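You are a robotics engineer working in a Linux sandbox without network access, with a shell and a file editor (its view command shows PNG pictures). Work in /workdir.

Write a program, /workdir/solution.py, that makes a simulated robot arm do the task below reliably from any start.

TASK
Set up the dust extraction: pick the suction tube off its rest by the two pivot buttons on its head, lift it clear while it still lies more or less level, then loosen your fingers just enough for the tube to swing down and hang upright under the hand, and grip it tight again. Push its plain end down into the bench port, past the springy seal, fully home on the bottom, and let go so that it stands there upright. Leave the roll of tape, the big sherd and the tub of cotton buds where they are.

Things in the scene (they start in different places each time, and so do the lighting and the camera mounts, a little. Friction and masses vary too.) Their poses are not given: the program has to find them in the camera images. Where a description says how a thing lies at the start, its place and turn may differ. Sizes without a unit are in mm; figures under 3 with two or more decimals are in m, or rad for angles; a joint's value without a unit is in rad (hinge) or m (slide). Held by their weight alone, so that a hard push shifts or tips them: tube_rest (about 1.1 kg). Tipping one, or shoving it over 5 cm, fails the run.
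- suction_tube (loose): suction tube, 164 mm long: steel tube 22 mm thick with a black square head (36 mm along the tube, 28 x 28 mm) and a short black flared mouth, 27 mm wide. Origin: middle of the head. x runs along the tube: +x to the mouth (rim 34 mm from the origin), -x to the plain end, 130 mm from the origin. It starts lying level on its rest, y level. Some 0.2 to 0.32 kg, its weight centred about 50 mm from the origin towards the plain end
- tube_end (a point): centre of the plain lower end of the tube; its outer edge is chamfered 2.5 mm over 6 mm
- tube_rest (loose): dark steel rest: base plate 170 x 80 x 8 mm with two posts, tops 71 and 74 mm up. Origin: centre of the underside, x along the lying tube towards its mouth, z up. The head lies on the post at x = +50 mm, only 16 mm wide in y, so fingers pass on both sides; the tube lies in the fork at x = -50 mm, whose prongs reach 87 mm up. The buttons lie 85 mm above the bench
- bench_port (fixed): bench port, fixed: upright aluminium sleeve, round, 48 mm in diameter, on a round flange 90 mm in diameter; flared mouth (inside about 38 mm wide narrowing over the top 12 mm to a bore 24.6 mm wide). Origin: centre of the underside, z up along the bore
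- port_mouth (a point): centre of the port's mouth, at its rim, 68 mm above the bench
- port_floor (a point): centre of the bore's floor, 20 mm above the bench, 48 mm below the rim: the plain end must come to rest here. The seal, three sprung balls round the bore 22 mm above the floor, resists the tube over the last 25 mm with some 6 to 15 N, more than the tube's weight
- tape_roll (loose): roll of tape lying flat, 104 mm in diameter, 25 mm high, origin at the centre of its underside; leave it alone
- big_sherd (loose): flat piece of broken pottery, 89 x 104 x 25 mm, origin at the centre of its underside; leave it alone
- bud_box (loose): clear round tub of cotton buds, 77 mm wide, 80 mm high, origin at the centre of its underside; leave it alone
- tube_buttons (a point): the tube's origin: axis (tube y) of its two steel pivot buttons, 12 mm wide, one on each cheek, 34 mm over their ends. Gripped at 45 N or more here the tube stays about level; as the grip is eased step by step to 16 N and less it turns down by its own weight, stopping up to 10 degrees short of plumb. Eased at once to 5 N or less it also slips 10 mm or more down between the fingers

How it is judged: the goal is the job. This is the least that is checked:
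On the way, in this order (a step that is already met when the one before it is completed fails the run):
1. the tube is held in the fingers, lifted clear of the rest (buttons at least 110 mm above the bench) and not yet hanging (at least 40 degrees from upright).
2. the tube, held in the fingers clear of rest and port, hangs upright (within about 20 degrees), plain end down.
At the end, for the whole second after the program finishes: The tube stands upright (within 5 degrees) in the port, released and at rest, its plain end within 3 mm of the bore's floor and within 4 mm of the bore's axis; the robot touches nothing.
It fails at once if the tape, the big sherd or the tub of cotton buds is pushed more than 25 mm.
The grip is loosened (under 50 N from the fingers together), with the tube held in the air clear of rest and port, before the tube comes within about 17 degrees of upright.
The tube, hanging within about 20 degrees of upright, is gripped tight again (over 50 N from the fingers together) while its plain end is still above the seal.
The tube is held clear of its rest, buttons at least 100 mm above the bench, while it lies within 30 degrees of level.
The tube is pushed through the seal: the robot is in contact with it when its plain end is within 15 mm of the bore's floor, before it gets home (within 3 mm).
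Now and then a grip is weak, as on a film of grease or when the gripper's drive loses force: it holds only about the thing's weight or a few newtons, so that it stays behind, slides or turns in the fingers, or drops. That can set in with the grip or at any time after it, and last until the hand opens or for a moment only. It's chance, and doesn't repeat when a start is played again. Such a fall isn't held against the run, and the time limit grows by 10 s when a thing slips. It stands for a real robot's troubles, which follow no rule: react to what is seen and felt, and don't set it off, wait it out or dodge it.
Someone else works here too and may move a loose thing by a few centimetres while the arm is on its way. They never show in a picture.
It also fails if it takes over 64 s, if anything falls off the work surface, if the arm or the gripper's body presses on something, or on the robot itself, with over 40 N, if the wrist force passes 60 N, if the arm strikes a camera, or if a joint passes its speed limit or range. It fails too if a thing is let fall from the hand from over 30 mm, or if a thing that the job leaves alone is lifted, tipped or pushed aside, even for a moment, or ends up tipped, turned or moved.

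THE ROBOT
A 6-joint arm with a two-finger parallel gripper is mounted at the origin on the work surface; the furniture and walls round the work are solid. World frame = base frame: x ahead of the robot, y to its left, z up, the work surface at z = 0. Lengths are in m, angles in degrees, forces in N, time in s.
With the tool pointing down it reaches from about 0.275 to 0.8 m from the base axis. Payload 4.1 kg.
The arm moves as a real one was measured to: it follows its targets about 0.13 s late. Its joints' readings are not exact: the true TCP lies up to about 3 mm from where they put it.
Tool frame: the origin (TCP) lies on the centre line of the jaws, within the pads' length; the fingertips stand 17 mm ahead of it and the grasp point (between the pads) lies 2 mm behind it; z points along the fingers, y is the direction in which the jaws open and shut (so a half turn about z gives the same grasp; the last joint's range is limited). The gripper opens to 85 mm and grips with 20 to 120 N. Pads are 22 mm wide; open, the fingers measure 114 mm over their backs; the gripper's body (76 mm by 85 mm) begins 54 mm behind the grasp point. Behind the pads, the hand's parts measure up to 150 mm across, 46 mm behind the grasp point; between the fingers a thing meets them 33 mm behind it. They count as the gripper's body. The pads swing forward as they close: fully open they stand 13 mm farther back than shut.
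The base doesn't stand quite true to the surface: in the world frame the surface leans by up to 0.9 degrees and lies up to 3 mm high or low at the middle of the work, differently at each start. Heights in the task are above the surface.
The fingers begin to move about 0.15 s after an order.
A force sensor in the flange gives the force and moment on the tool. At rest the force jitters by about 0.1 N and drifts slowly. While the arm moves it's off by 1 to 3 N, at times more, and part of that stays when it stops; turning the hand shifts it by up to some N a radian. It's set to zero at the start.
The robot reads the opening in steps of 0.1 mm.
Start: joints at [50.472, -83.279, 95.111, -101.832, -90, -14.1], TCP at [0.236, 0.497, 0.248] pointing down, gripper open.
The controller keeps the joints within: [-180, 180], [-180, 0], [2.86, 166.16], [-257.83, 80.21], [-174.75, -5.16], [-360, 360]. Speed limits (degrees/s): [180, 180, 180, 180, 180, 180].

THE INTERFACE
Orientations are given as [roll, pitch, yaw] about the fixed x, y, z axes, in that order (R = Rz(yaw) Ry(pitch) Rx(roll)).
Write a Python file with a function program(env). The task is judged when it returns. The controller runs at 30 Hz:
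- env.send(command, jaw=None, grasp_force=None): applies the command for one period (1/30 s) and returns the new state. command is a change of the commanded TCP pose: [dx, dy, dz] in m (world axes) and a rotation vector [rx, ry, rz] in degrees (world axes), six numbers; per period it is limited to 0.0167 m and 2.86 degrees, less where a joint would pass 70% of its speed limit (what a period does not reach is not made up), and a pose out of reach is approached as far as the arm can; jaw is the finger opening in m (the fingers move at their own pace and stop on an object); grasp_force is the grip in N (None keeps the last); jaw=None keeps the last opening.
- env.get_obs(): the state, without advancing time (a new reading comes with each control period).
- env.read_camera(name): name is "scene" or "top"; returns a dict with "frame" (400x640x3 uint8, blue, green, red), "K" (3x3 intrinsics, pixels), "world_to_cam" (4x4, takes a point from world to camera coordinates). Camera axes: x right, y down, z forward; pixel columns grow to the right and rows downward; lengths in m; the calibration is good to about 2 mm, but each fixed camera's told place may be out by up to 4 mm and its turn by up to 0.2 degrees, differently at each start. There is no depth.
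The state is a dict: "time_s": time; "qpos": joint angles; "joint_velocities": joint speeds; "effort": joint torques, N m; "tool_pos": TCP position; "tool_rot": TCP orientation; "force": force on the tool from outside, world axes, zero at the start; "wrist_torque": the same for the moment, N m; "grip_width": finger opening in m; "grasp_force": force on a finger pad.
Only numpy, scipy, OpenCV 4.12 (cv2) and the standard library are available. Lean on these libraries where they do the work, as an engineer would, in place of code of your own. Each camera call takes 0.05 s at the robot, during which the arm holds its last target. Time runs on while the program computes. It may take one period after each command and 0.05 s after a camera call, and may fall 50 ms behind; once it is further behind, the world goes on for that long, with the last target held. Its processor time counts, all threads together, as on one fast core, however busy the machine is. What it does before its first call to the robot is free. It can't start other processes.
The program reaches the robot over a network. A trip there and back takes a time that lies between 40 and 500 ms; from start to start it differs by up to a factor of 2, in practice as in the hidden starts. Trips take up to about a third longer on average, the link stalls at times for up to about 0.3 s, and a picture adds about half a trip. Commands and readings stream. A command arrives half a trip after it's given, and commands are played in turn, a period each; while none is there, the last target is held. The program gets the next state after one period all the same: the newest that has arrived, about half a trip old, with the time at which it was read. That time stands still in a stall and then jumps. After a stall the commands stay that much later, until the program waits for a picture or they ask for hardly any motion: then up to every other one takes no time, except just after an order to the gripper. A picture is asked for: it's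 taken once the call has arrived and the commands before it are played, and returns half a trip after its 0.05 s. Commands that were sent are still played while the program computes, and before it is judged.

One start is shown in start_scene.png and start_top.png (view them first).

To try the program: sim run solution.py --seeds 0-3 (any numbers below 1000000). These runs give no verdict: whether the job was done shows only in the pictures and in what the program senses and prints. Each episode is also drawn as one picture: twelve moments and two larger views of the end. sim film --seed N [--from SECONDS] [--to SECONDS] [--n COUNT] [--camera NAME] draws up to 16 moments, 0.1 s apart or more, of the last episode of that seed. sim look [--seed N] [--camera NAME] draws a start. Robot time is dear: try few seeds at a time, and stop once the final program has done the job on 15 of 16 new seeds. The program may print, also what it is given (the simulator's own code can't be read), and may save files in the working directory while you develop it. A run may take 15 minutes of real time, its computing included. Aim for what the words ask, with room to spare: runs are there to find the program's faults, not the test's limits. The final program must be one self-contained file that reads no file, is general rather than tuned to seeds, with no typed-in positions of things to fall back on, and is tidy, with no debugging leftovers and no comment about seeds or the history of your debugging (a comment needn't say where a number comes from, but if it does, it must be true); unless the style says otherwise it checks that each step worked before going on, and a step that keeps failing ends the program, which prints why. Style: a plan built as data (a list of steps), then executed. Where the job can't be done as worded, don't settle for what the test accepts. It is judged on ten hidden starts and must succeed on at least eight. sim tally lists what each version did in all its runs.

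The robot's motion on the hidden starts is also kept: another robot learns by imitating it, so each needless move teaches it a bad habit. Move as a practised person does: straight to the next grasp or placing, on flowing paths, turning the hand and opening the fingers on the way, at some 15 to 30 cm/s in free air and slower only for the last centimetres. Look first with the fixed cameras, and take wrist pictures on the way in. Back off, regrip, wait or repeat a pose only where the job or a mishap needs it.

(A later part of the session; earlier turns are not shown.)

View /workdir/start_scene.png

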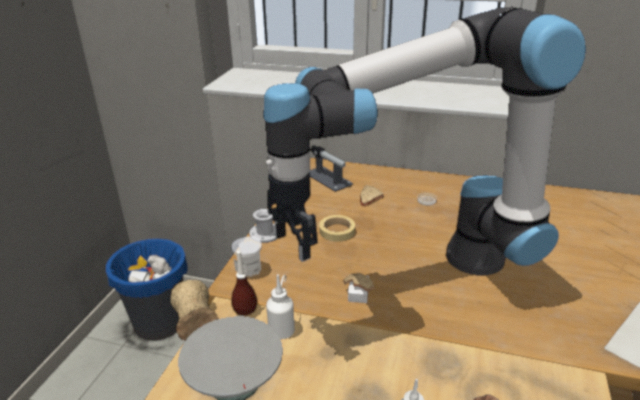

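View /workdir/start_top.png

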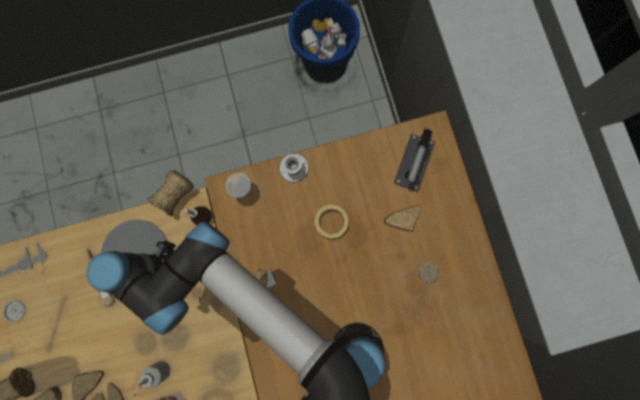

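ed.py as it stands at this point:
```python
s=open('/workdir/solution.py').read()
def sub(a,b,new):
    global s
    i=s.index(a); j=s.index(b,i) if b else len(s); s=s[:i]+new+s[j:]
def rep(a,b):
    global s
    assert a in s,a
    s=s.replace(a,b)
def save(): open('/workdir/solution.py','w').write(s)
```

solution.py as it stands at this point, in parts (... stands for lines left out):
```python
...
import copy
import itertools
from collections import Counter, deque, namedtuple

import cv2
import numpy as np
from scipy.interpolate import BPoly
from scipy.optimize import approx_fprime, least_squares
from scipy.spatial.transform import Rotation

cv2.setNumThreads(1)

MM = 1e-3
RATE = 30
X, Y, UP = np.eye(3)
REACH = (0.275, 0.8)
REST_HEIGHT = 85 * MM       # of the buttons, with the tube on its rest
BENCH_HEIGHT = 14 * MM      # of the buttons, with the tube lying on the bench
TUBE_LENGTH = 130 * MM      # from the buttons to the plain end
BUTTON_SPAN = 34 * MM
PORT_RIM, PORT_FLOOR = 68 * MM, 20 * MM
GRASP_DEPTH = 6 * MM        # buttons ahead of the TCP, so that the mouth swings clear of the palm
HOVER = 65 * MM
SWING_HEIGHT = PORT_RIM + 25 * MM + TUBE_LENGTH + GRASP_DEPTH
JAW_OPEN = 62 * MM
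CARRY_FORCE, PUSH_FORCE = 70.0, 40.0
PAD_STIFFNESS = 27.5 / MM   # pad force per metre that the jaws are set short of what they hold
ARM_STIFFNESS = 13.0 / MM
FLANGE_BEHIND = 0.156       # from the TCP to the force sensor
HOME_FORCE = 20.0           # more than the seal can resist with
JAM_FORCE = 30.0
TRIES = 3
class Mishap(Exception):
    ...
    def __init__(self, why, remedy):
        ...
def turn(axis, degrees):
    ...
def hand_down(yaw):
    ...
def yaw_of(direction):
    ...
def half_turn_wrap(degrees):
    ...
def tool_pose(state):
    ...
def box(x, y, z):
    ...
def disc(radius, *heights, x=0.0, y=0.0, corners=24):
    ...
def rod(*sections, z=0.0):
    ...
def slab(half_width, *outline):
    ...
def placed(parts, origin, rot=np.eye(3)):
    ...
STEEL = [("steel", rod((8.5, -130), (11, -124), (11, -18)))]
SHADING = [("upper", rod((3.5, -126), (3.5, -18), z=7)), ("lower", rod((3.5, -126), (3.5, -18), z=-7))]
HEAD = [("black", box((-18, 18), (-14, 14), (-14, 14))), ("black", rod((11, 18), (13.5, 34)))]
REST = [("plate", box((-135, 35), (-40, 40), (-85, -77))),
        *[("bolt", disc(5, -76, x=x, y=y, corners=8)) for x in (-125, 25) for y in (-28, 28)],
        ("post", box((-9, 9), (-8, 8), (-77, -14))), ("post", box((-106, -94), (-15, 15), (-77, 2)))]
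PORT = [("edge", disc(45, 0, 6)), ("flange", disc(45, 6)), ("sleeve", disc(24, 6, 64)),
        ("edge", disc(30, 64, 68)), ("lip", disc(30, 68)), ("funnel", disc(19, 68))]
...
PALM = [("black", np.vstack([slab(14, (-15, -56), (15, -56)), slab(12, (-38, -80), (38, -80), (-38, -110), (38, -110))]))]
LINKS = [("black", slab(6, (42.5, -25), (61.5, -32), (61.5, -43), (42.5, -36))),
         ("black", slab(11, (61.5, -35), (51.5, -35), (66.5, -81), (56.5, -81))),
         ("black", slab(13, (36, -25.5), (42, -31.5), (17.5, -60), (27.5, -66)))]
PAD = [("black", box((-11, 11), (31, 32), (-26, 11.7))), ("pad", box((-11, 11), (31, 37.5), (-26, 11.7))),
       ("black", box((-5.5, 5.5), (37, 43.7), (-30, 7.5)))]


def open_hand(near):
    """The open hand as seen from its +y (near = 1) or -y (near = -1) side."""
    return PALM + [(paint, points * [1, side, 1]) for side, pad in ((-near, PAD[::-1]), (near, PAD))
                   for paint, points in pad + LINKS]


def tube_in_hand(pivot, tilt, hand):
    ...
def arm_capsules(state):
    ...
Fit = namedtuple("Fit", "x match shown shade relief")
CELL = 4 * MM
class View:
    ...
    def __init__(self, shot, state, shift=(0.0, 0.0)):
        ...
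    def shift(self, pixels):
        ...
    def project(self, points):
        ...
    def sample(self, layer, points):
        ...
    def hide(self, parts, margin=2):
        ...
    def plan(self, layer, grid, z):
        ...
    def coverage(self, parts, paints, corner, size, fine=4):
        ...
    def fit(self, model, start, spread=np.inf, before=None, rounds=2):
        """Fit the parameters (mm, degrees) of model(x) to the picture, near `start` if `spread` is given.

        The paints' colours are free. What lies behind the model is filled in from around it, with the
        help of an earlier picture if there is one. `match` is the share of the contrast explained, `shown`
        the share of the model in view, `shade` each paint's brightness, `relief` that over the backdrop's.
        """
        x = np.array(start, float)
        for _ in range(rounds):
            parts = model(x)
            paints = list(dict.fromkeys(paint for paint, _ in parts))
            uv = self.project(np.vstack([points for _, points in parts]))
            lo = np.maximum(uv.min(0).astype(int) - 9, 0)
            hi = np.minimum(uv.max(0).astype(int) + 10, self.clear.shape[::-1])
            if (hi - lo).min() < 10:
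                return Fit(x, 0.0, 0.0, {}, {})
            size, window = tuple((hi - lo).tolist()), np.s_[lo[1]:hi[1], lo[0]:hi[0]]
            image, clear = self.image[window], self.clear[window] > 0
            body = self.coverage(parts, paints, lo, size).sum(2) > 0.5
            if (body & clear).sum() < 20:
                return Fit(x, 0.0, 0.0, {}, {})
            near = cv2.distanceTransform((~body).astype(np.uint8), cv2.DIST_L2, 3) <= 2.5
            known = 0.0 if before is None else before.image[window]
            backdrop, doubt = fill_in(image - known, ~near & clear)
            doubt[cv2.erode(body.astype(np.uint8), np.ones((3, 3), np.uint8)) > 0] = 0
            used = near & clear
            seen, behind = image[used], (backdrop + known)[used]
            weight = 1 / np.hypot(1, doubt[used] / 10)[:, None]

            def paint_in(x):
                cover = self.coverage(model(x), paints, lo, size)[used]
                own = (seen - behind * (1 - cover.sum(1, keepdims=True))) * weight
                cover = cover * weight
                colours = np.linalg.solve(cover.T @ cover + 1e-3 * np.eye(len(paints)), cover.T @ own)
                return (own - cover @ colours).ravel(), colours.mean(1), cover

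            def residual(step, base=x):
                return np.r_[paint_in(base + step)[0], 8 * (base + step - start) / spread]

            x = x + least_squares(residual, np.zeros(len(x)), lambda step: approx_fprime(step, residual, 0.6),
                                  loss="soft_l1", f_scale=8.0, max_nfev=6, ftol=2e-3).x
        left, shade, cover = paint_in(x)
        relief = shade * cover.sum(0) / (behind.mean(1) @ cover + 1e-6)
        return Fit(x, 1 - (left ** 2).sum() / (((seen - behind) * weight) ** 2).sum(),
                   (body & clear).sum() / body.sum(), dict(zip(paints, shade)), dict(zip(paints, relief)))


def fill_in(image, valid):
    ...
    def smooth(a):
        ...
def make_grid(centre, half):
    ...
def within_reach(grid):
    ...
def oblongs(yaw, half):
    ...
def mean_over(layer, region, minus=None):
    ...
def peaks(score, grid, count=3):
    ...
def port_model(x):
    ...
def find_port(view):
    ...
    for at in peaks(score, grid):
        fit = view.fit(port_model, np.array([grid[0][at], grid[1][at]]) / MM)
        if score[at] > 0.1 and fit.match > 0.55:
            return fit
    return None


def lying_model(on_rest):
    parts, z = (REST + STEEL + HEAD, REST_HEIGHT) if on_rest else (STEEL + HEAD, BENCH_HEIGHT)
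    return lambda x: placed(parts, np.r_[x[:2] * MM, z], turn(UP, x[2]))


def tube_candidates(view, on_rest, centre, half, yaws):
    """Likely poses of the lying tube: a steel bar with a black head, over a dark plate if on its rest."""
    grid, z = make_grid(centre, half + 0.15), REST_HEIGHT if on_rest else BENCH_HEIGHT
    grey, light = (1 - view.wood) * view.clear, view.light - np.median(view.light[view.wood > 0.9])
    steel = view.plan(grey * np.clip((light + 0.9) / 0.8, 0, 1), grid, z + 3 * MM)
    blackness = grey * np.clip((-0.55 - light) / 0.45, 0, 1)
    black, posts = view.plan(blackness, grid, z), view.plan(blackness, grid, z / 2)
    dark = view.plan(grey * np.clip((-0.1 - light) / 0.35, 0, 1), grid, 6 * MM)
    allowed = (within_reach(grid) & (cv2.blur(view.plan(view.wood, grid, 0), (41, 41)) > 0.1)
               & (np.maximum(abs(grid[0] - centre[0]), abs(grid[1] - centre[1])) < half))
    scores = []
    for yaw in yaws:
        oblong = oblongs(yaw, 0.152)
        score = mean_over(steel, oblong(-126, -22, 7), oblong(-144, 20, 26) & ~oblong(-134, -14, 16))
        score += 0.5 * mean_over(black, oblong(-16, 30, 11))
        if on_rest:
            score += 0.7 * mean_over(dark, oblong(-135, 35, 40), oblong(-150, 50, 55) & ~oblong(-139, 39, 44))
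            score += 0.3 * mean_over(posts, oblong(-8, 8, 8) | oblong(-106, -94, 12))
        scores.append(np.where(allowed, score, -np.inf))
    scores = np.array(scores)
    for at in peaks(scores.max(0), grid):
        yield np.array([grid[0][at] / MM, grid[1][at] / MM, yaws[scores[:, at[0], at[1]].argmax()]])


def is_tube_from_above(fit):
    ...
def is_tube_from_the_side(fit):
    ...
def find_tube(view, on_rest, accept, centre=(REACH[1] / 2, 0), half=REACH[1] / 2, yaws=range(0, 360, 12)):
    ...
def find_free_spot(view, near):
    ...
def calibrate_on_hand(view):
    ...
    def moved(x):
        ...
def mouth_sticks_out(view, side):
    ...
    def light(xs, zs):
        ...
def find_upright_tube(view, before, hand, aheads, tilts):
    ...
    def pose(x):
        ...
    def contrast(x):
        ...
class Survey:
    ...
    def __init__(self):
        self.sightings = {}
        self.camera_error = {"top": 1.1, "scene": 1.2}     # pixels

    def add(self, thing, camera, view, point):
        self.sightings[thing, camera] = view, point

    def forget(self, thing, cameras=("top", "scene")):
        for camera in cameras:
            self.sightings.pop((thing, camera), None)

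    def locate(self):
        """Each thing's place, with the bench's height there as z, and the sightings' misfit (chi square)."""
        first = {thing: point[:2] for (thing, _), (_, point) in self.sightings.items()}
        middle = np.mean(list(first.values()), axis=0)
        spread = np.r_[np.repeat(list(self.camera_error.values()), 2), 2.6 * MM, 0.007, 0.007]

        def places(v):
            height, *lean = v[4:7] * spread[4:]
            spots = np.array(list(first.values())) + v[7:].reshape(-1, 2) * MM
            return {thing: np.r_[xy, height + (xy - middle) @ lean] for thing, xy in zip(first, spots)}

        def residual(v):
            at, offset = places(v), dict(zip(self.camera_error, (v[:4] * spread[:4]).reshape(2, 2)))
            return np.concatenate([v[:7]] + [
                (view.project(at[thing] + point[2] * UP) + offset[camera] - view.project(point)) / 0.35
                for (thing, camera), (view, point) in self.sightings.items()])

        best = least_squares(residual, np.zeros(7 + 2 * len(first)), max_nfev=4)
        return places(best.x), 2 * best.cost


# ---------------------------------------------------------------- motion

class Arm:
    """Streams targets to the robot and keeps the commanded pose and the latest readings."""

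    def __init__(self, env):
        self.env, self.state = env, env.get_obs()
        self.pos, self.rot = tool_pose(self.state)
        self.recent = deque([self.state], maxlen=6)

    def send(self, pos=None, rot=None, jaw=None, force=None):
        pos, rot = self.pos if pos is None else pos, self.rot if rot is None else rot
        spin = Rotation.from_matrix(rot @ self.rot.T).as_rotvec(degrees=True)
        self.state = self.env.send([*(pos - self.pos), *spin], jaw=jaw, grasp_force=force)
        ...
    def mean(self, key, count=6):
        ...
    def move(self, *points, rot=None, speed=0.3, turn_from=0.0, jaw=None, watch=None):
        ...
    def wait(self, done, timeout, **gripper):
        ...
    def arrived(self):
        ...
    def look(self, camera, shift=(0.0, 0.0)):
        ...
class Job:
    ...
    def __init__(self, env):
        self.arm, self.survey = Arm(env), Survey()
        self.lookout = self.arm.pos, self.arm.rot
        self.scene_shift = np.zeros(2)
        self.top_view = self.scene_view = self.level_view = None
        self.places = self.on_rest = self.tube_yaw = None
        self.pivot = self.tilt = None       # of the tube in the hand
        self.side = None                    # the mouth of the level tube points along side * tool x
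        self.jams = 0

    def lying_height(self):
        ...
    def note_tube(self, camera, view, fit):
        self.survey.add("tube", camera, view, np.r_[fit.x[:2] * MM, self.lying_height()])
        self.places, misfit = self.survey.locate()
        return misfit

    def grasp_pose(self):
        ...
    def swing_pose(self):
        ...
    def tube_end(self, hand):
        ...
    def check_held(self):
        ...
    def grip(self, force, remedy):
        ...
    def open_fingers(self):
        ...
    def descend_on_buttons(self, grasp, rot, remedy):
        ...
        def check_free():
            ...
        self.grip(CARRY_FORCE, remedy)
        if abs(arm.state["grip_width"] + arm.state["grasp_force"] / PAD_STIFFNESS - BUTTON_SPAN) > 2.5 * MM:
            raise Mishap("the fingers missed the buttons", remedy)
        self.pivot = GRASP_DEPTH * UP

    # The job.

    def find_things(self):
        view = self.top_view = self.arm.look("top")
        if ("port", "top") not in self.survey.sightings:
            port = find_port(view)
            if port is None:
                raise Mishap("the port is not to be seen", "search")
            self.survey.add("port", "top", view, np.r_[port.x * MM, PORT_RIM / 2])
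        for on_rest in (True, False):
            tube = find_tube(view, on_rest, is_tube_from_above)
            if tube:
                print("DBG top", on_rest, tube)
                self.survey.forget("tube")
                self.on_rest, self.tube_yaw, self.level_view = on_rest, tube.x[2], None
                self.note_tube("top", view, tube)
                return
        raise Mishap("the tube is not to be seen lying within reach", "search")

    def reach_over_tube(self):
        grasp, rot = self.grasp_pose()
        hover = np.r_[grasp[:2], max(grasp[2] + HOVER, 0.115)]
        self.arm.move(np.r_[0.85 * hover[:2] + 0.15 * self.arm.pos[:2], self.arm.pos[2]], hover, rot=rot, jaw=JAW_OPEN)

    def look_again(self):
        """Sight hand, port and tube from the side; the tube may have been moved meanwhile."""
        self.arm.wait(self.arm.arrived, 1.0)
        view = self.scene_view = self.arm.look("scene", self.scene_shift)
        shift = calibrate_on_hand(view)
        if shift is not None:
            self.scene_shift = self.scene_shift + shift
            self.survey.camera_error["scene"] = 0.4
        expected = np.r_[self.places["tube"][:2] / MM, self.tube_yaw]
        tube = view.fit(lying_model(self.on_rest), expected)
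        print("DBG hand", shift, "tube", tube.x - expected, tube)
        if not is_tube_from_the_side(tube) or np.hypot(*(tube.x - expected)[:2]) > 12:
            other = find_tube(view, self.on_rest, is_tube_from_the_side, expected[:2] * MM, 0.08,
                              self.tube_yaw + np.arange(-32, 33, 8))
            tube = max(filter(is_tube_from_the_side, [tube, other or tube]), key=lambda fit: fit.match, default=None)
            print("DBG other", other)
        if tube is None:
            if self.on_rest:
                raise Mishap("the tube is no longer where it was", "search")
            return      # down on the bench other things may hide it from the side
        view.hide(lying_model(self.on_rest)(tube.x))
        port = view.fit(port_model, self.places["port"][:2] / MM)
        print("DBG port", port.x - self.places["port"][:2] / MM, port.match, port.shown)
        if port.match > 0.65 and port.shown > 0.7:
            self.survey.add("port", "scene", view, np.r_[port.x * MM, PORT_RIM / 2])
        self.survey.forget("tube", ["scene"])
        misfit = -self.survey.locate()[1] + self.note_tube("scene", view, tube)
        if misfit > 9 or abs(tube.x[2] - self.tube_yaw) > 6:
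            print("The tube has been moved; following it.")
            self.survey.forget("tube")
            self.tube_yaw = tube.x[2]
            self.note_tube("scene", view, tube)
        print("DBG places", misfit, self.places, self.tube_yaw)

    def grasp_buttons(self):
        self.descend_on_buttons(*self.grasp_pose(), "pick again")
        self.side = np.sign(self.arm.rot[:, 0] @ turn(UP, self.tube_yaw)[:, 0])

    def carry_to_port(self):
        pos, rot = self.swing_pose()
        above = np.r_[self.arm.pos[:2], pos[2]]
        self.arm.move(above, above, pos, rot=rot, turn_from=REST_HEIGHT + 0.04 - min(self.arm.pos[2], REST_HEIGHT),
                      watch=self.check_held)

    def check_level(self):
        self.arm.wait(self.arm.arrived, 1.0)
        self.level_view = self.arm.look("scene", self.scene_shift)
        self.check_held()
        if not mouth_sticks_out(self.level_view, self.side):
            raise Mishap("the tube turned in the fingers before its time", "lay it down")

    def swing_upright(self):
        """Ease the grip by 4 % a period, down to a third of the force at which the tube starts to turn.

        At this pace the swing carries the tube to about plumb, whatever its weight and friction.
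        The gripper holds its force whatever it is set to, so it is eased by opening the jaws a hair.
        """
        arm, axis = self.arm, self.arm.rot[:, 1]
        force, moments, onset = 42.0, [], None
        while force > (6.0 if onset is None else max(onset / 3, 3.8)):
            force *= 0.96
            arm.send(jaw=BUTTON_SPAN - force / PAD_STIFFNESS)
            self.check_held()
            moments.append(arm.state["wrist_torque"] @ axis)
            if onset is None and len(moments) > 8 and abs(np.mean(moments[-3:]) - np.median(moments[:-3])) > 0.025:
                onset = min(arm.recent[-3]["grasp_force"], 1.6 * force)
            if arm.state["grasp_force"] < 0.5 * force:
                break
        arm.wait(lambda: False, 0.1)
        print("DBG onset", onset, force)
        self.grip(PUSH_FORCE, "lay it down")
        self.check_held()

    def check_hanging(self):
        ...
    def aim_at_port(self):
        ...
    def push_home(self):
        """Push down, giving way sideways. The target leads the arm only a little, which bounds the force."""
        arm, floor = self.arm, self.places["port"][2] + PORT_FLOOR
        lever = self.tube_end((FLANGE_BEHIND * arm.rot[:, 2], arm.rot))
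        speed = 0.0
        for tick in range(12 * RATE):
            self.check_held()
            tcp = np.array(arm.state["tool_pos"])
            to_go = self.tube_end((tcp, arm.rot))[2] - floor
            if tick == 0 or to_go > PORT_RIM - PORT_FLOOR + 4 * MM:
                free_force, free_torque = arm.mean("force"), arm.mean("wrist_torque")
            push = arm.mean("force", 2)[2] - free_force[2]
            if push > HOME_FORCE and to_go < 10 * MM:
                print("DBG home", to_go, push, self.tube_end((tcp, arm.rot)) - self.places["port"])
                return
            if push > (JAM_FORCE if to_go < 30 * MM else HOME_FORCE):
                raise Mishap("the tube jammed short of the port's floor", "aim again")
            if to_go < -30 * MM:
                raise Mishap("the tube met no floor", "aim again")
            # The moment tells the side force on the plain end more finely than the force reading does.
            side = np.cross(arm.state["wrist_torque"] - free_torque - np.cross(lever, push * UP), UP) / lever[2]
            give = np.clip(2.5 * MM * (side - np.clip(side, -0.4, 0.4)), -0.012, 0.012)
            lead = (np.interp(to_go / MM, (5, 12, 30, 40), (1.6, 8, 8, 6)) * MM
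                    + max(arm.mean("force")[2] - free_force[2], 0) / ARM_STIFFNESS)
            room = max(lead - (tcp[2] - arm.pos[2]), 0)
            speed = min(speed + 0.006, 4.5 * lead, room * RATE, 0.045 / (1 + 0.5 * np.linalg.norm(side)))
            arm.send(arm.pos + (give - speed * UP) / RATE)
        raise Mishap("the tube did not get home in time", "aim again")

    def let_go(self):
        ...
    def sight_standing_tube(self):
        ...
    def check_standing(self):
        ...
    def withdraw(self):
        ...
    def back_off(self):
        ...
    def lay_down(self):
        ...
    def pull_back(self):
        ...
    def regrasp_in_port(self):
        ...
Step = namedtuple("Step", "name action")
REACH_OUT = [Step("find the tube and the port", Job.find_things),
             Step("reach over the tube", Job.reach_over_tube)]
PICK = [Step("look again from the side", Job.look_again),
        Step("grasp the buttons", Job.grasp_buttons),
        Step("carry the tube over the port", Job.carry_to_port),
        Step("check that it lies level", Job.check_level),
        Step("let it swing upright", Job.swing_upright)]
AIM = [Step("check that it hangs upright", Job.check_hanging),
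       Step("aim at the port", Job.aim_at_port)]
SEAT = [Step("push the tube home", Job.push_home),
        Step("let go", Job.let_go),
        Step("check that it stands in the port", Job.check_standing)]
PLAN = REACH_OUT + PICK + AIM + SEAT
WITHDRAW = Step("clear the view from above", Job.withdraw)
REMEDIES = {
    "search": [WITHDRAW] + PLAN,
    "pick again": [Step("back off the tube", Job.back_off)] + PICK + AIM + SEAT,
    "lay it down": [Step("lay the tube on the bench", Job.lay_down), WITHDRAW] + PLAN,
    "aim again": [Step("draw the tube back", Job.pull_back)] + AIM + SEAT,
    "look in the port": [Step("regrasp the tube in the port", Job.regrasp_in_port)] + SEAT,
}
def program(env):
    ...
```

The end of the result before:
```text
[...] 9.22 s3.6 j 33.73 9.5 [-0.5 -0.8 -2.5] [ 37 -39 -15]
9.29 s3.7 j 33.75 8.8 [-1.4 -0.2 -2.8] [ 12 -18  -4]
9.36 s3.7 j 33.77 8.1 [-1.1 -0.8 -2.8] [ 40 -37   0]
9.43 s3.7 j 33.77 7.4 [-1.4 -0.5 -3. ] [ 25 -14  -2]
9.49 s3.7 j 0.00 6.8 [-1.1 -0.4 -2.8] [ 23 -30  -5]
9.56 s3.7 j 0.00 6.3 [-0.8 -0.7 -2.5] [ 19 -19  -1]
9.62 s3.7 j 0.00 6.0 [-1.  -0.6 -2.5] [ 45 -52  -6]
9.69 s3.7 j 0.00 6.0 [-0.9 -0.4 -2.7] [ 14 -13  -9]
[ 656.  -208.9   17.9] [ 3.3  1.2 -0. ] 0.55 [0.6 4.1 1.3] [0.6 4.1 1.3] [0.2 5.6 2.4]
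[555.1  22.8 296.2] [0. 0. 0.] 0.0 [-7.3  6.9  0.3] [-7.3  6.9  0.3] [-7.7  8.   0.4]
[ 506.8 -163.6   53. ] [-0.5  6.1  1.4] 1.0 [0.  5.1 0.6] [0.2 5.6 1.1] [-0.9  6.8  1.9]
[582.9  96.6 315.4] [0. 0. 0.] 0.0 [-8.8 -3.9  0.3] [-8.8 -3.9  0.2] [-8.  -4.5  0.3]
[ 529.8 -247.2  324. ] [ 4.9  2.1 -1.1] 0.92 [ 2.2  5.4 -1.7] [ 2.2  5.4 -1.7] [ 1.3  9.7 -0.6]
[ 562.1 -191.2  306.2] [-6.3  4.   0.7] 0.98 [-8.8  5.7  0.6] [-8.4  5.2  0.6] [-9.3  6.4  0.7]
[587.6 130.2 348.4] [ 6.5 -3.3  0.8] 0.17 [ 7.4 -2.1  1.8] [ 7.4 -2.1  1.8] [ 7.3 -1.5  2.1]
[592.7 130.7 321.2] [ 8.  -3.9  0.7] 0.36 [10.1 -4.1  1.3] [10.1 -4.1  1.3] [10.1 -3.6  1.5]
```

```bash
cd /workdir; python3 - <<'E'
from ed import *
rep('''            x = x + least_squares(residual, np.zeros(len(x)), lambda step: approx_fprime(step, residual, 0.6),
                                  loss="soft_l1", f_scale=8.0, max_nfev=6, ftol=2e-3).x''','''            def slopes(step):
                return np.array([residual(step + d) - residual(step - d) for d in np.eye(len(step))]).T / 2

            x = x + least_squares(residual, np.zeros(len(x)), slopes, loss="soft_l1", f_scale=8.0,
                                  x_scale=4.0, max_nfev=5, ftol=1e-3).x''')
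rep("approx_fprime, ","")
rep("len(first)), max_nfev=4)",'len(first)), x_scale=10.0)')
rep("(REST + STEEL + HEAD, REST_HEIGHT) if on_rest else (STEEL + HEAD, BENCH_HEIGHT)","(REST + STEEL + SHINE + HEAD, REST_HEIGHT) if on_rest else (STEEL + HEAD, BENCH_HEIGHT)")
rep('HEAD = [','SHINE = [("shine", rod((7, -126), (7, -18), z=4))]\nHEAD = [')
rep("return PALM + [(paint, points * [1, side, 1]) for side, pad in ((-near, PAD[::-1]), (near, PAD))\n                   for paint, points in pad + LINKS]","return placed(PALM + [(paint, points * [1, side, 1]) for side, pad in ((-near, PAD[::-1]), (near, PAD))\n                   for paint, points in pad + LINKS], -3.2*MM*UP)")
save()
E
cat > t8.py <<'E'
import solution as S_
from solution import *
import pickle,glob,time,sys
np.set_printoptions(precision=1,suppress=True,legacy='1.25',linewidth=200)
if len(sys.argv)>1: S_.SHINE=[]
for fn in sorted(glob.glob('data/e_*'))[6:]:
    L,S=pickle.load(open(fn,'rb')); t=View(S[0][2],S[0][3]); t0=time.time()
    x=find_tube(t,True,lambda f:f.match>.8).x; p=find_port(t).x; t1=time.time()
    v=View(S[1][2],S[1][3]); sh=calibrate_on_hand(v)
    b=v.fit(lying_model(True),x); t2=time.time(); b2=v.fit(lying_model(True),x+[-8,12,0]).x; q=v.fit(port_model,p).x
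    s=Survey(); s.camera_error['scene']=.4
    s.add('port','top',t,np.r_[p*MM,.034]); s.add('port','scene',v,np.r_[q*MM,.034]); s.add('tube','top',t,np.r_[x[:2]*MM,.085]); c0=s.locate()[1]
    s.add('tube','scene',v,np.r_[b.x[:2]*MM,.085]); A,c1=s.locate(); s.forget('tube',['top']); B=s.locate()[0]
    print(x,sh,b.x-x,b2-b.x,'port',q-p,'chi',round(c1-c0,1),'z',np.array([A['tube'][2],A['port'][2]])*1e3,'sceneonly',(B['tube']-A['tube'])*1e3,round(t1-t0,2),round(t2-t1,2),{k:int(v) for k,v in b.shade.items() if k in('steel','shine','black')})
E
export OMP_NUM_THREADS=1; python3 t8.py; python3 t8.py 1
```

```text
[ 655.3 -209.3   17.5] [-0.4 -1.2] [-4.9 10.9  1.1] [-0.6  0.7  0.4] port [0.1 6.3] chi 2.1 z [-3.2 -1.6] sceneonly [-4.7  6.   2.1] 0.45 0.08 {'steel': 70, 'shine': 79, 'black': 32}
[555.   22.9 296.2] [-0.4  1.8] [-3.5 -0.4  0.1] [-0.2 -0.4 -0.2] port [-4.8  0.1] chi 0.1 z [-0.4 -0.5] sceneonly [ 0.4 -0.5 -0.2] 0.45 0.09 {'steel': 114, 'shine': 161, 'black': 71}
[ 505.4 -163.8   53.5] [-0.5  0.7] [ 2.8 -0.1 -0.2] [-0.2  0.1  0.2] port [0.2 1.3] chi 0.9 z [ 0.4 -0.5] sceneonly [ 1.6 -1.4 -0.6] 0.49 0.09 {'steel': 78, 'shine': 162, 'black': 39}
[582.3  95.9 314.8] [2.5 0.7] [ 0.4 -1.8  1.2] [-0.2 -0.2 -0.2] port [-2.4  0.1] chi 0.7 z [ 0.5 -0.1] sceneonly [ 1.6 -1.7 -0.8] 0.45 0.1 {'steel': 118, 'shine': 190, 'black': 88}
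[ 529.4 -247.9  323.8] [-1.2 -0.9] [-2.8 11.8 -0.4] [-1.6  2.  -0.1] port [3.2 1.6] chi 3.7 z [-3.8  0.7] sceneonly [-5.7 10.4  3.8] 0.47 0.1 {'steel': 67, 'shine': 139, 'black': 69}
[ 561.7 -191.1  306.3] [1.2 1. ] [-2.4  2.4 -0. ] [-0.6  0.9  0. ] port [ 2.3 -3.9] chi 1.4 z [-1.2  1.8] sceneonly [-3.7  5.4  2. ] 0.49 0.09 {'steel': 83, 'shine': 122, 'black': 61}
[587.2 130.3 348.2] [-1.2 -1.6] [0.1 2.  1.4] [-0.2  0.1 -0. ] port [-3.4  3.3] chi 1.3 z [-0.4 -1.1] sceneonly [ 1.3 -0.8 -0.4] 0.48 0.11 {'steel': 107, 'shine': 133, 'black': 58}
[592.3 130.8 320.9] [-0.3 -0.5] [ 7.8 -2.1  1.2] [ 0.1 -0.1  0.1] port [ 8.2 -4.7] chi 0.6 z [1.6 2.1] sceneonly [0.4 0.3 0.1] 0.47 0.12 {'steel': 111, 'shine': 194, 'black': 65}
[ 655.6 -209.5   17.7] [-0.4 -1.2] [-5.3 10.7  0.8] [-0.4  1.1  0.7] port [0.1 6.3] chi 2.5 z [-3.2 -1.6] sceneonly [-4.9  5.9  2.1] 0.42 0.07 {'steel': 76, 'black': 32}
[555.   22.8 296.2] [-0.4  1.8] [-3.  -0.7  0.3] [-0.5  0.4 -0.2] port [-4.8  0.1] chi 0.2 z [-0.3 -0.5] sceneonly [ 0.7 -0.8 -0.3] 0.44 0.09 {'steel': 145, 'black': 70}
[ 505.4 -162.7   53.9] [-0.5  0.7] [1.7 0.5 0.4] [ 0.5 -0.5 -0.2] port [0.2 1.3] chi 0.3 z [ 0.1 -0.4] sceneonly [ 0.9 -0.7 -0.3] 0.44 0.06 {'steel': 135, 'black': 39}
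[582.4  96.2 314.9] [2.5 0.7] [ 0.4 -2.4  1.2] [ 0.  -0.3 -0.1] port [-2.4  0.1] chi 0.7 z [ 0.7 -0. ] sceneonly [ 1.8 -2.  -0.9] 0.4 0.08 {'steel': 167, 'black': 88}
[ 529.6 -247.6  323.7] [-1.2 -0.9] [-3.6 10.7 -0.3] [-0.5  1.5  0.3] port [3.2 1.6] chi 3.7 z [-3.5  0.6] sceneonly [-5.9  9.5  3.5] 0.4 0.09 {'steel': 118, 'black': 71}
[ 561.8 -191.   306.1] [1.2 1. ] [-1.8  1.7  0.6] [-1.3  2.   0.1] port [ 2.3 -3.9] chi 1.1 z [-0.9  1.8] sceneonly [-3.2  4.7  1.7] 0.42 0.08 {'steel': 110, 'black': 60}
[587.6 130.  348.2] [-1.2 -1.6] [-0.1  2.3  1.7] [-0.1 -0.1 -0.1] port [-3.4  3.3] chi 1.2 z [-0.6 -1.1] sceneonly [ 1.1 -0.5 -0.3] 0.4 0.09 {'steel': 125, 'black': 58}
[592.6 130.5 321. ] [-0.3 -0.5] [ 7.4 -2.7  1. ] [0.2 0.2 0.2] port [ 8.2 -4.7] chi 0.2 z [1.7 2.1] sceneonly [0.3 0.  0. ] 0.39 0.08 {'steel': 169, 'black': 65}
```

```bash
cd /workdir; python3 - <<'E'
from ed import *
rep('SHINE = [("shine", rod((7, -126), (7, -18), z=4))]\n','')
sub("PALM = [","def open_hand",'''PALM = [("black", np.vstack([slab(14, (-15, -59), (15, -59)), slab(12, (-38, -83), (38, -83), (-38, -113), (38, -113))]))]
LINKS = [("black", slab(6, (42.5, -28), (61.5, -35), (61.5, -46), (42.5, -39))),
         ("black", slab(11, (61.5, -38), (51.5, -38), (66.5, -84), (56.5, -84))),
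         ("black", slab(13, (36, -29), (42, -35), (17.5, -63), (27.5, -69)))]
PAD = [("black", box((-11, 11), (31, 32), (-29, 8.5))), ("pad", box((-11, 11), (31, 37.5), (-29, 8.5))),
       ("black", box((-5.5, 5.5), (37, 43.7), (-33, 4.3)))]


''')
rep("return placed(PALM + [","return PALM + ["); rep("pad + LINKS], -3.2*MM*UP)","pad + LINKS]")
sub("def lying_model","def tube_candidates",'''def lying_model(on_rest, askew=(0, 0, 0)):
    """The lying tube at x = (x, y, yaw); `askew` is its rest's pose from where the tube would lie true."""
    rest = placed(REST, np.r_[askew[:2], 0] * MM, turn(UP, askew[2])) if on_rest else []
    z = REST_HEIGHT if on_rest else BENCH_HEIGHT
    return lambda x: placed(rest + STEEL + HEAD, np.r_[x[:2] * MM, z], turn(UP, x[2]))


''')
rep('''    def forget(self, thing, cameras=("top", "scene")):
        for camera in cameras:
            self.sightings.pop((thing, camera), None)
''','''    def forget(self, thing, cameras=("top", "scene")):
        for camera in cameras:
            self.sightings.pop((thing, camera), None)

    def keep_as_landmark(self, thing):
        """The thing has moved, but where it stood still tells of the cameras and the bench."""
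        self.sightings = {("landmark" if name == thing else name, camera): seen
                          for (name, camera), seen in self.sightings.items() if name != "landmark"}
''')
rep("self.top_view = self.scene_view = self.level_view = None","self.top_view = self.early_view = self.scene_view = self.level_view = None")
rep("self.places = self.on_rest = self.tube_yaw = None","self.places = self.on_rest = self.tube_model = self.tube_yaw = None")
rep("self.jams = 0","self.grasps = self.jams = 0")
sub("    def find_things","    def reach_over",'''    def find_things(self):
        view = self.top_view = self.arm.look("top")
        self.early_view, self.level_view = self.arm.look("scene", self.scene_shift), None
        if ("port", "top") not in self.survey.sightings:
            port = find_port(view)
            if port is None:
                raise Mishap("the port is not to be seen", "search")
            self.survey.add("port", "top", view, np.r_[port.x * MM, PORT_RIM / 2])
        tube = find_tube(view, True, is_tube_from_above)
        self.on_rest = tube is not None
        tube = tube or find_tube(view, False, is_tube_from_above)
        if tube is None:
            raise Mishap("the tube is not to be seen lying within reach", "search")
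        self.tube_model = lying_model(self.on_rest)
        if self.on_rest and self.grasps:
            tube = view.fit(lambda x: lying_model(True, x[3:])(x), np.r_[tube.x, 0, 0, 0], rounds=3)
            self.tube_model = lying_model(True, tube.x[3:])
        print("DBG top", self.on_rest, tube)
        self.tube_yaw = tube.x[2]
        self.survey.forget("tube")
        self.note_tube("top", view, tube)

''')
sub("    def look_again","    def carry_to_port",'''    def look_again(self):
        """Sight hand, tube and port from the side; the tube may have been moved meanwhile."""
        self.arm.wait(self.arm.arrived, 1.0)
        view = self.scene_view = self.arm.look("scene", self.scene_shift)
        shift = calibrate_on_hand(view)
        if shift is not None:
            self.scene_shift = self.scene_shift + shift
            self.survey.camera_error["scene"] = 0.4
            self.early_view.shift(shift)
        expected = np.r_[self.places["tube"][:2] / MM, self.tube_yaw]
        tube = view.fit(self.tube_model, expected)
        print("DBG hand", shift, "tube", tube.x - expected, tube)
        if not is_tube_from_the_side(tube) or tube.match < 0.85 or np.hypot(*(tube.x - expected)[:2]) > 12:
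            other = find_tube(view, self.on_rest, is_tube_from_the_side, expected[:2] * MM, 0.08,
                              self.tube_yaw + np.arange(-32, 33, 8))
            tube = max(filter(is_tube_from_the_side, [tube, other or tube]), key=lambda fit: fit.match, default=None)
            print("DBG other", other)
        if tube is None:
            if self.on_rest:
                raise Mishap("the tube is no longer where it was", "search")
            return      # down on the bench other things may hide it from the side
        view.hide(self.tube_model(tube.x))
        port = view.fit(port_model, self.places["port"][:2] / MM)
        print("DBG port", port.x - self.places["port"][:2] / MM, port.match, port.shown)
        if port.match > 0.65 and port.shown > 0.7:
            self.survey.add("port", "scene", view, np.r_[port.x * MM, PORT_RIM / 2])
        if self.tube_has_moved(view, tube, expected):
            print("The tube has been moved; following it.")
            self.survey.keep_as_landmark("tube")
            self.tube_yaw = tube.x[2]
        self.note_tube("scene", view, tube)
        print("DBG places", self.places, self.tube_yaw)

    def tube_has_moved(self, view, tube, expected):
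        """Compare with an earlier sighting from the side if there is one, or else with that from above."""
        if ("tube", "scene") not in self.survey.sightings:
            early = self.early_view.fit(self.tube_model, expected)
            print("DBG early", early)
            if early.match > 0.8 and early.shown > 0.45:
                self.note_tube("scene", self.early_view, early)
        trial = copy.copy(self.survey)
        trial.sightings = {**self.survey.sightings}
        trial.add("tube", "scene again", view, np.r_[tube.x[:2] * MM, self.lying_height()])
        misfit = trial.locate()[1] - self.survey.locate()[1]
        print("DBG misfit", misfit)
        return misfit > 8 or abs(tube.x[2] - self.tube_yaw) > 6

    def grasp_buttons(self):
        self.grasps += 1
        self.descend_on_buttons(*self.grasp_pose(), "pick again" if self.grasps == 1 else "search")
        self.side = np.sign(self.arm.rot[:, 0] @ turn(UP, self.tube_yaw)[:, 0])

''')
rep('''        self.places, misfit = self.survey.locate()
        return misfit''','''        self.places = self.survey.locate()[0]''')
rep('''        trial = copy.copy(self.survey)
        trial.sightings = {**self.survey.sightings}
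        trial.add("tube", "scene again", view, np.r_[tube.x[:2] * MM, self.lying_height()])
        misfit = trial.locate()[1] - self.survey.locate()[1]
''','''        misfit = self.survey.surprise("tube", "scene", view, np.r_[tube.x[:2] * MM, self.lying_height()])
''')
sub("    def locate(self)","# ------",'''    def locate(self):
        """Each thing's place, with the bench's height there as z."""
        return self.adjust(list(self.sightings.items()))[0]

    def surprise(self, thing, camera, view, point):
        """How badly a new sighting would agree with the others (chi square)."""
        known = list(self.sightings.items())
        return self.adjust(known + [((thing, camera), (view, point))])[1] - self.adjust(known)[1]

    def adjust(self, sightings):
        first = {thing: point[:2] for (thing, _), (_, point) in sightings}
        middle = np.mean(list(first.values()), axis=0)
        spread = np.r_[np.repeat(list(self.camera_error.values()), 2), 2.4 * MM, 0.008, 0.008]

        def places(v):
            height, *lean = v[4:7] * spread[4:]
            spots = np.array(list(first.values())) + v[7:].reshape(-1, 2) * MM
            return {thing: np.r_[xy, height + (xy - middle) @ lean] for thing, xy in zip(first, spots)}

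        def residual(v):
            at, offset = places(v), dict(zip(self.camera_error, (v[:4] * spread[:4]).reshape(2, 2)))
            return np.concatenate([v[:7]] + [
                (view.project(at[thing] + point[2] * UP) + offset[camera] - view.project(point)) / 0.35
                for (thing, camera), (view, point) in sightings])

        best = least_squares(residual, np.zeros(7 + 2 * len(first)), x_scale=10.0, ftol=1e-4)
        return places(best.x), 2 * best.cost


''')
rep('''    def forget(self, thing, cameras=("top", "scene")):
        for camera in cameras:
            self.sightings.pop((thing, camera), None)
''','''    def forget(self, thing):
        self.sightings = {key: seen for key, seen in self.sightings.items() if key[0] != thing}
''')
rep('''        self.sightings = {("landmark" if name == thing else name, camera): seen
                          for (name, camera), seen in self.sightings.items() if name != "landmark"}''','''        landmark = object()
        self.sightings = {(landmark if name == thing else name, camera): seen
                          for (name, camera), seen in self.sightings.items()}''')
rep("Ease the grip by 4 % a period, down to a third of","Ease the grip by 5 % a period, down to a fifth of")
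rep("At this pace the swing carries the tube to about plumb, whatever its weight and friction.","That leaves the tube within some 12 degrees of plumb, whatever its weight and friction.")
rep("(6.0 if onset is None else max(onset / 3, 3.8))","(4.0 if onset is None else max(onset / 5, 2.6))")
rep("force *= 0.96","force *= 0.95")
rep('''            room = max(lead - (tcp[2] - arm.pos[2]), 0)
            speed = min(speed + 0.006, 4.5 * lead, room * RATE, 0.045 / (1 + 0.5 * np.linalg.norm(side)))''','''            ahead = tcp[2] - arm.pos[2]
            pace = np.interp((to_go - ahead) / MM, (3, 14), (0.01, 0.04)) / (1 + 0.3 * np.linalg.norm(side))
            speed = min(speed + 0.006, pace, max(lead - ahead, 0) * RATE)''')
rep("(5, 12, 30, 40), (1.6, 8, 8, 6)","(4, 12, 30, 40), (1.8, 8, 8, 6)")
save()
E
cat solution.py wrap.py > dev.py; sim run dev.py --seeds 5 | grep -v drawn;  sim run dev.py --seeds 8-16 | grep -v -e drawn -e printed
```

```text
seed 5: stopped at 0.39 s: the program stopped with an error, or used up its computing time (0.39 s)
  peaks (forces smoothed over 0.04 s; joint_speed as a share of its limit): {'wrist_N': 0.01, 'joint_speed': 0.0}
  printed:
    Traceback (most recent call last):
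      File "/workdir/dev.py", line 900, in program
        try: _program(e)
             ~~~~~~~~^^^
      File "/workdir/dev.py", line 867, in program
        step.action(job)
        ~~~~~~~~~~~^^^^^
      File "/workdir/dev.py", line 625, in find_things
        self.note_tube("top", view, tube)
        ~~~~~~~~~~~~~~^^^^^^^^^^^^^^^^^^^
      File "/workdir/dev.py", line 551, in note_tube
        self.places = self.survey.locate()[0]
                      ~~~~~~~~~~~~~~~~~~~~^^^
    KeyError: 0
    DBG top True <[ 529.6 -247.6  323.7] m0.94 s1.00 pl51/0.40 st136/1.06 bl36/0.29>
    LOG 1799214356712844496
1 run
seed 8: stopped at 0.35 s: the program stopped with an error, or used up its computing time (0.35 s)
  peaks (forces smoothed over 0.04 s; joint_speed as a share of its limit): {'wrist_N': 0.02, 'joint_speed': 0.0}
    Traceback (most recent call last):
      File "/workdir/dev.py", line 900, in program
        try: _program(e)
             ~~~~~~~~^^^
      File "/workdir/dev.py", line 867, in program
        step.action(job)
        ~~~~~~~~~~~^^^^^
      File "/workdir/dev.py", line 625, in find_things
        self.note_tube("top", view, tube)
        ~~~~~~~~~~~~~~^^^^^^^^^^^^^^^^^^^
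      File "/workdir/dev.py", line 551, in note_tube
        self.places = self.survey.locate()[0]
                      ~~~~~~~~~~~~~~~~~~~~^^^
    KeyError: 0
    DBG top True <[570.8 240.1  26.4] m0.96 s1.00 pl59/0.45 st164/1.24 bl38/0.29>
    LOG 1799214360102210391
seed 9: stopped at 0.30 s: the program stopped with an error, or used up its computing time (0.3 s)
  peaks (forces smoothed over 0.04 s; joint_speed as a share of its limit): {'wrist_N': 0.01, 'joint_speed': 0.0}
    Traceback (most recent call last):
      File "/workdir/dev.py", line 900, in program
        try: _program(e)
             ~~~~~~~~^^^
      File "/workdir/dev.py", line 867, in program
        step.action(job)
        ~~~~~~~~~~~^^^^^
      File "/workdir/dev.py", line 625, in find_things
        self.note_tube("top", view, tube)
        ~~~~~~~~~~~~~~^^^^^^^^^^^^^^^^^^^
      File "/workdir/dev.py", line 551, in note_tube
        self.places = self.survey.locate()[0]
                      ~~~~~~~~~~~~~~~~~~~~^^^
    KeyError: 0
    DBG top True <[ 542.  -194.4   -4.2] m0.95 s1.00 pl55/0.45 st143/1.20 bl33/0.28>
    LOG 1799214359602106143
seed 10: stopped at 0.38 s: the program stopped with an error, or used up its computing time (0.38 s)
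  peaks (forces smoothed over 0.04 s; joint_speed as a share of its limit): {'wrist_N': 0.01, 'joint_speed': 0.0}
    Traceback (most recent call last):
      File "/workdir/dev.py", line 900, in program
        try: _program(e)
             ~~~~~~~~^^^
      File "/workdir/dev.py", line 867, in program
        step.action(job)
        ~~~~~~~~~~~^^^^^
      File "/workdir/dev.py", line 625, in find_things
        self.note_tube("top", view, tube)
        ~~~~~~~~~~~~~~^^^^^^^^^^^^^^^^^^^
      File "/workdir/dev.py", line 551, in note_tube
        self.places = self.survey.locate()[0]
                      ~~~~~~~~~~~~~~~~~~~~^^^
    KeyError: 0
    DBG top True <[601.8  99.4 327.9] m0.95 s1.00 pl70/0.59 st133/1.10 bl40/0.30>
    LOG 1799214360258102912
seed 11: stopped at 0.28 s: the program stopped with an error, or used up its computing time (0.28 s)
  peaks (forces smoothed over 0.04 s; joint_speed as a share of its limit): {'wrist_N': 0.02, 'joint_speed': 0.0}
    Traceback (most recent call last):
      File "/workdir/dev.py", line 900, in program
        try: _program(e)
             ~~~~~~~~^^^
      File "/workdir/dev.py", line 867, in program
        step.action(job)
        ~~~~~~~~~~~^^^^^
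      File "/workdir/dev.py", line 625, in find_things
        self.note_tube("top", view, tube)
        ~~~~~~~~~~~~~~^^^^^^^^^^^^^^^^^^^
      File "/workdir/dev.py", line 551, in note_tube
        self.places = self.survey.locate()[0]
                      ~~~~~~~~~~~~~~~~~~~~^^^
    KeyError: 0
    DBG top True <[529.6  39.6 315. ] m0.90 s1.00 pl51/0.55 st140/1.40 bl23/0.22>
    LOG 1799214360123897776
seed 12: stopped at 0.30 s: the program stopped with an error, or used up its computing time (0.3 s)
  peaks (forces smoothed over 0.04 s; joint_speed as a share of its limit): {'wrist_N': 0.02, 'joint_speed': 0.0}
    Traceback (most recent call last):
      File "/workdir/dev.py", line 900, in program
        try: _program(e)
             ~~~~~~~~^^^
      File "/workdir/dev.py", line 867, in program
        step.action(job)
        ~~~~~~~~~~~^^^^^
      File "/workdir/dev.py", line 625, in find_things
        self.note_tube("top", view, tube)
        ~~~~~~~~~~~~~~^^^^^^^^^^^^^^^^^^^
      File "/workdir/dev.py", line 551, in note_tube
        self.places = self.survey.locate()[0]
                      ~~~~~~~~~~~~~~~~~~~~^^^
    KeyError: 0
    DBG top True <[ 537.7 -241.3  334.1] m0.94 s1.00 pl58/0.48 st151/1.27 bl35/0.30>
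    LOG 1799214363506849696
seed 13: stopped at 0.37 s: the program stopped with an error, or used up its computing time (0.37 s)
  peaks (forces smoothed over 0.04 s; joint_speed as a share of its limit): {'wrist_N': 0.01, 'joint_speed': 0.0}
    Traceback (most recent call last):
      File "/workdir/dev.py", line 900, in program
        try: _program(e)
             ~~~~~~~~^^^
      File "/workdir/dev.py", line 867, in program
        step.action(job)
        ~~~~~~~~~~~^^^^^
      File "/workdir/dev.py", line 625, in find_things
        self.note_tube("top", view, tube)
        ~~~~~~~~~~~~~~^^^^^^^^^^^^^^^^^^^
      File "/workdir/dev.py", line 551, in note_tube
        self.places = self.survey.locate()[0]
                      ~~~~~~~~~~~~~~~~~~~~^^^
    KeyError: 0
    DBG top True <[586.7   4.6 332.8] m0.95 s1.00 pl68/0.60 st142/1.24 bl46/0.41>
    LOG 1799214364373526736
seed 14: stopped at 0.41 s: the program stopped with an error, or used up its computing time (0.41 s)
  peaks (forces smoothed over 0.04 s; joint_speed as a share of its limit): {'wrist_N': 0.02, 'joint_speed': 0.0}
    Traceback (most recent call last):
      File "/workdir/dev.py", line 900, in program
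        try: _program(e)
             ~~~~~~~~^^^
      File "/workdir/dev.py", line 867, in program
        step.action(job)
        ~~~~~~~~~~~^^^^^
      File "/workdir/dev.py", line 625, in find_things
        self.note_tube("top", view, tube)
        ~~~~~~~~~~~~~~^^^^^^^^^^^^^^^^^^^
      File "/workdir/dev.py", line 551, in note_tube
        self.places = self.survey.locate()[0]
                      ~~~~~~~~~~~~~~~~~~~~^^^
    KeyError: 0
    DBG top True <[562.6 -29.1  24.1] m0.96 s1.00 pl53/0.43 st142/1.12 bl31/0.28>
    LOG 1799214364235040487
seed 15: stopped at 0.31 s: the program stopped with an error, or used up its computing time (0.31 s)
  peaks (forces smoothed over 0.04 s; joint_speed as a share of its limit): {'wrist_N': 0.01, 'joint_speed': 0.0}
    Traceback (most recent call last):
      File "/workdir/dev.py", line 900, in program
        try: _program(e)
             ~~~~~~~~^^^
      File "/workdir/dev.py", line 867, in program
        step.action(job)
        ~~~~~~~~~~~^^^^^
      File "/workdir/dev.py", line 625, in find_things
        self.note_tube("top", view, tube)
        ~~~~~~~~~~~~~~^^^^^^^^^^^^^^^^^^^
      File "/workdir/dev.py", line 551, in note_tube
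        self.places = self.survey.locate()[0]
                      ~~~~~~~~~~~~~~~~~~~~^^^
    KeyError: 0
    DBG top True <[580.8 166.5 317.8] m0.95 s1.00 pl76/0.58 st160/1.26 bl53/0.42>
    LOG 1799214364645405910
seed 16: stopped at 0.27 s: the program stopped with an error, or used up its computing time (0.27 s)
  peaks (forces smoothed over 0.04 s; joint_speed as a share of its limit): {'wrist_N': 0.02, 'joint_speed': 0.0}
    Traceback (most recent call last):
      File "/workdir/dev.py", line 900, in program
        try: _program(e)
             ~~~~~~~~^^^
      File "/workdir/dev.py", line 867, in program
        step.action(job)
        ~~~~~~~~~~~^^^^^
      File "/workdir/dev.py", line 625, in find_things
        self.note_tube("top", view, tube)
        ~~~~~~~~~~~~~~^^^^^^^^^^^^^^^^^^^
      File "/workdir/dev.py", line 551, in note_tube
        self.places = self.survey.locate()[0]
                      ~~~~~~~~~~~~~~~~~~~~^^^
    KeyError: 0
    DBG top True <[ 623.8 -223.6  323.8] m0.95 s1.00 pl59/0.47 st152/1.21 bl38/0.31>
    LOG 1799214367100309606
9 run
```

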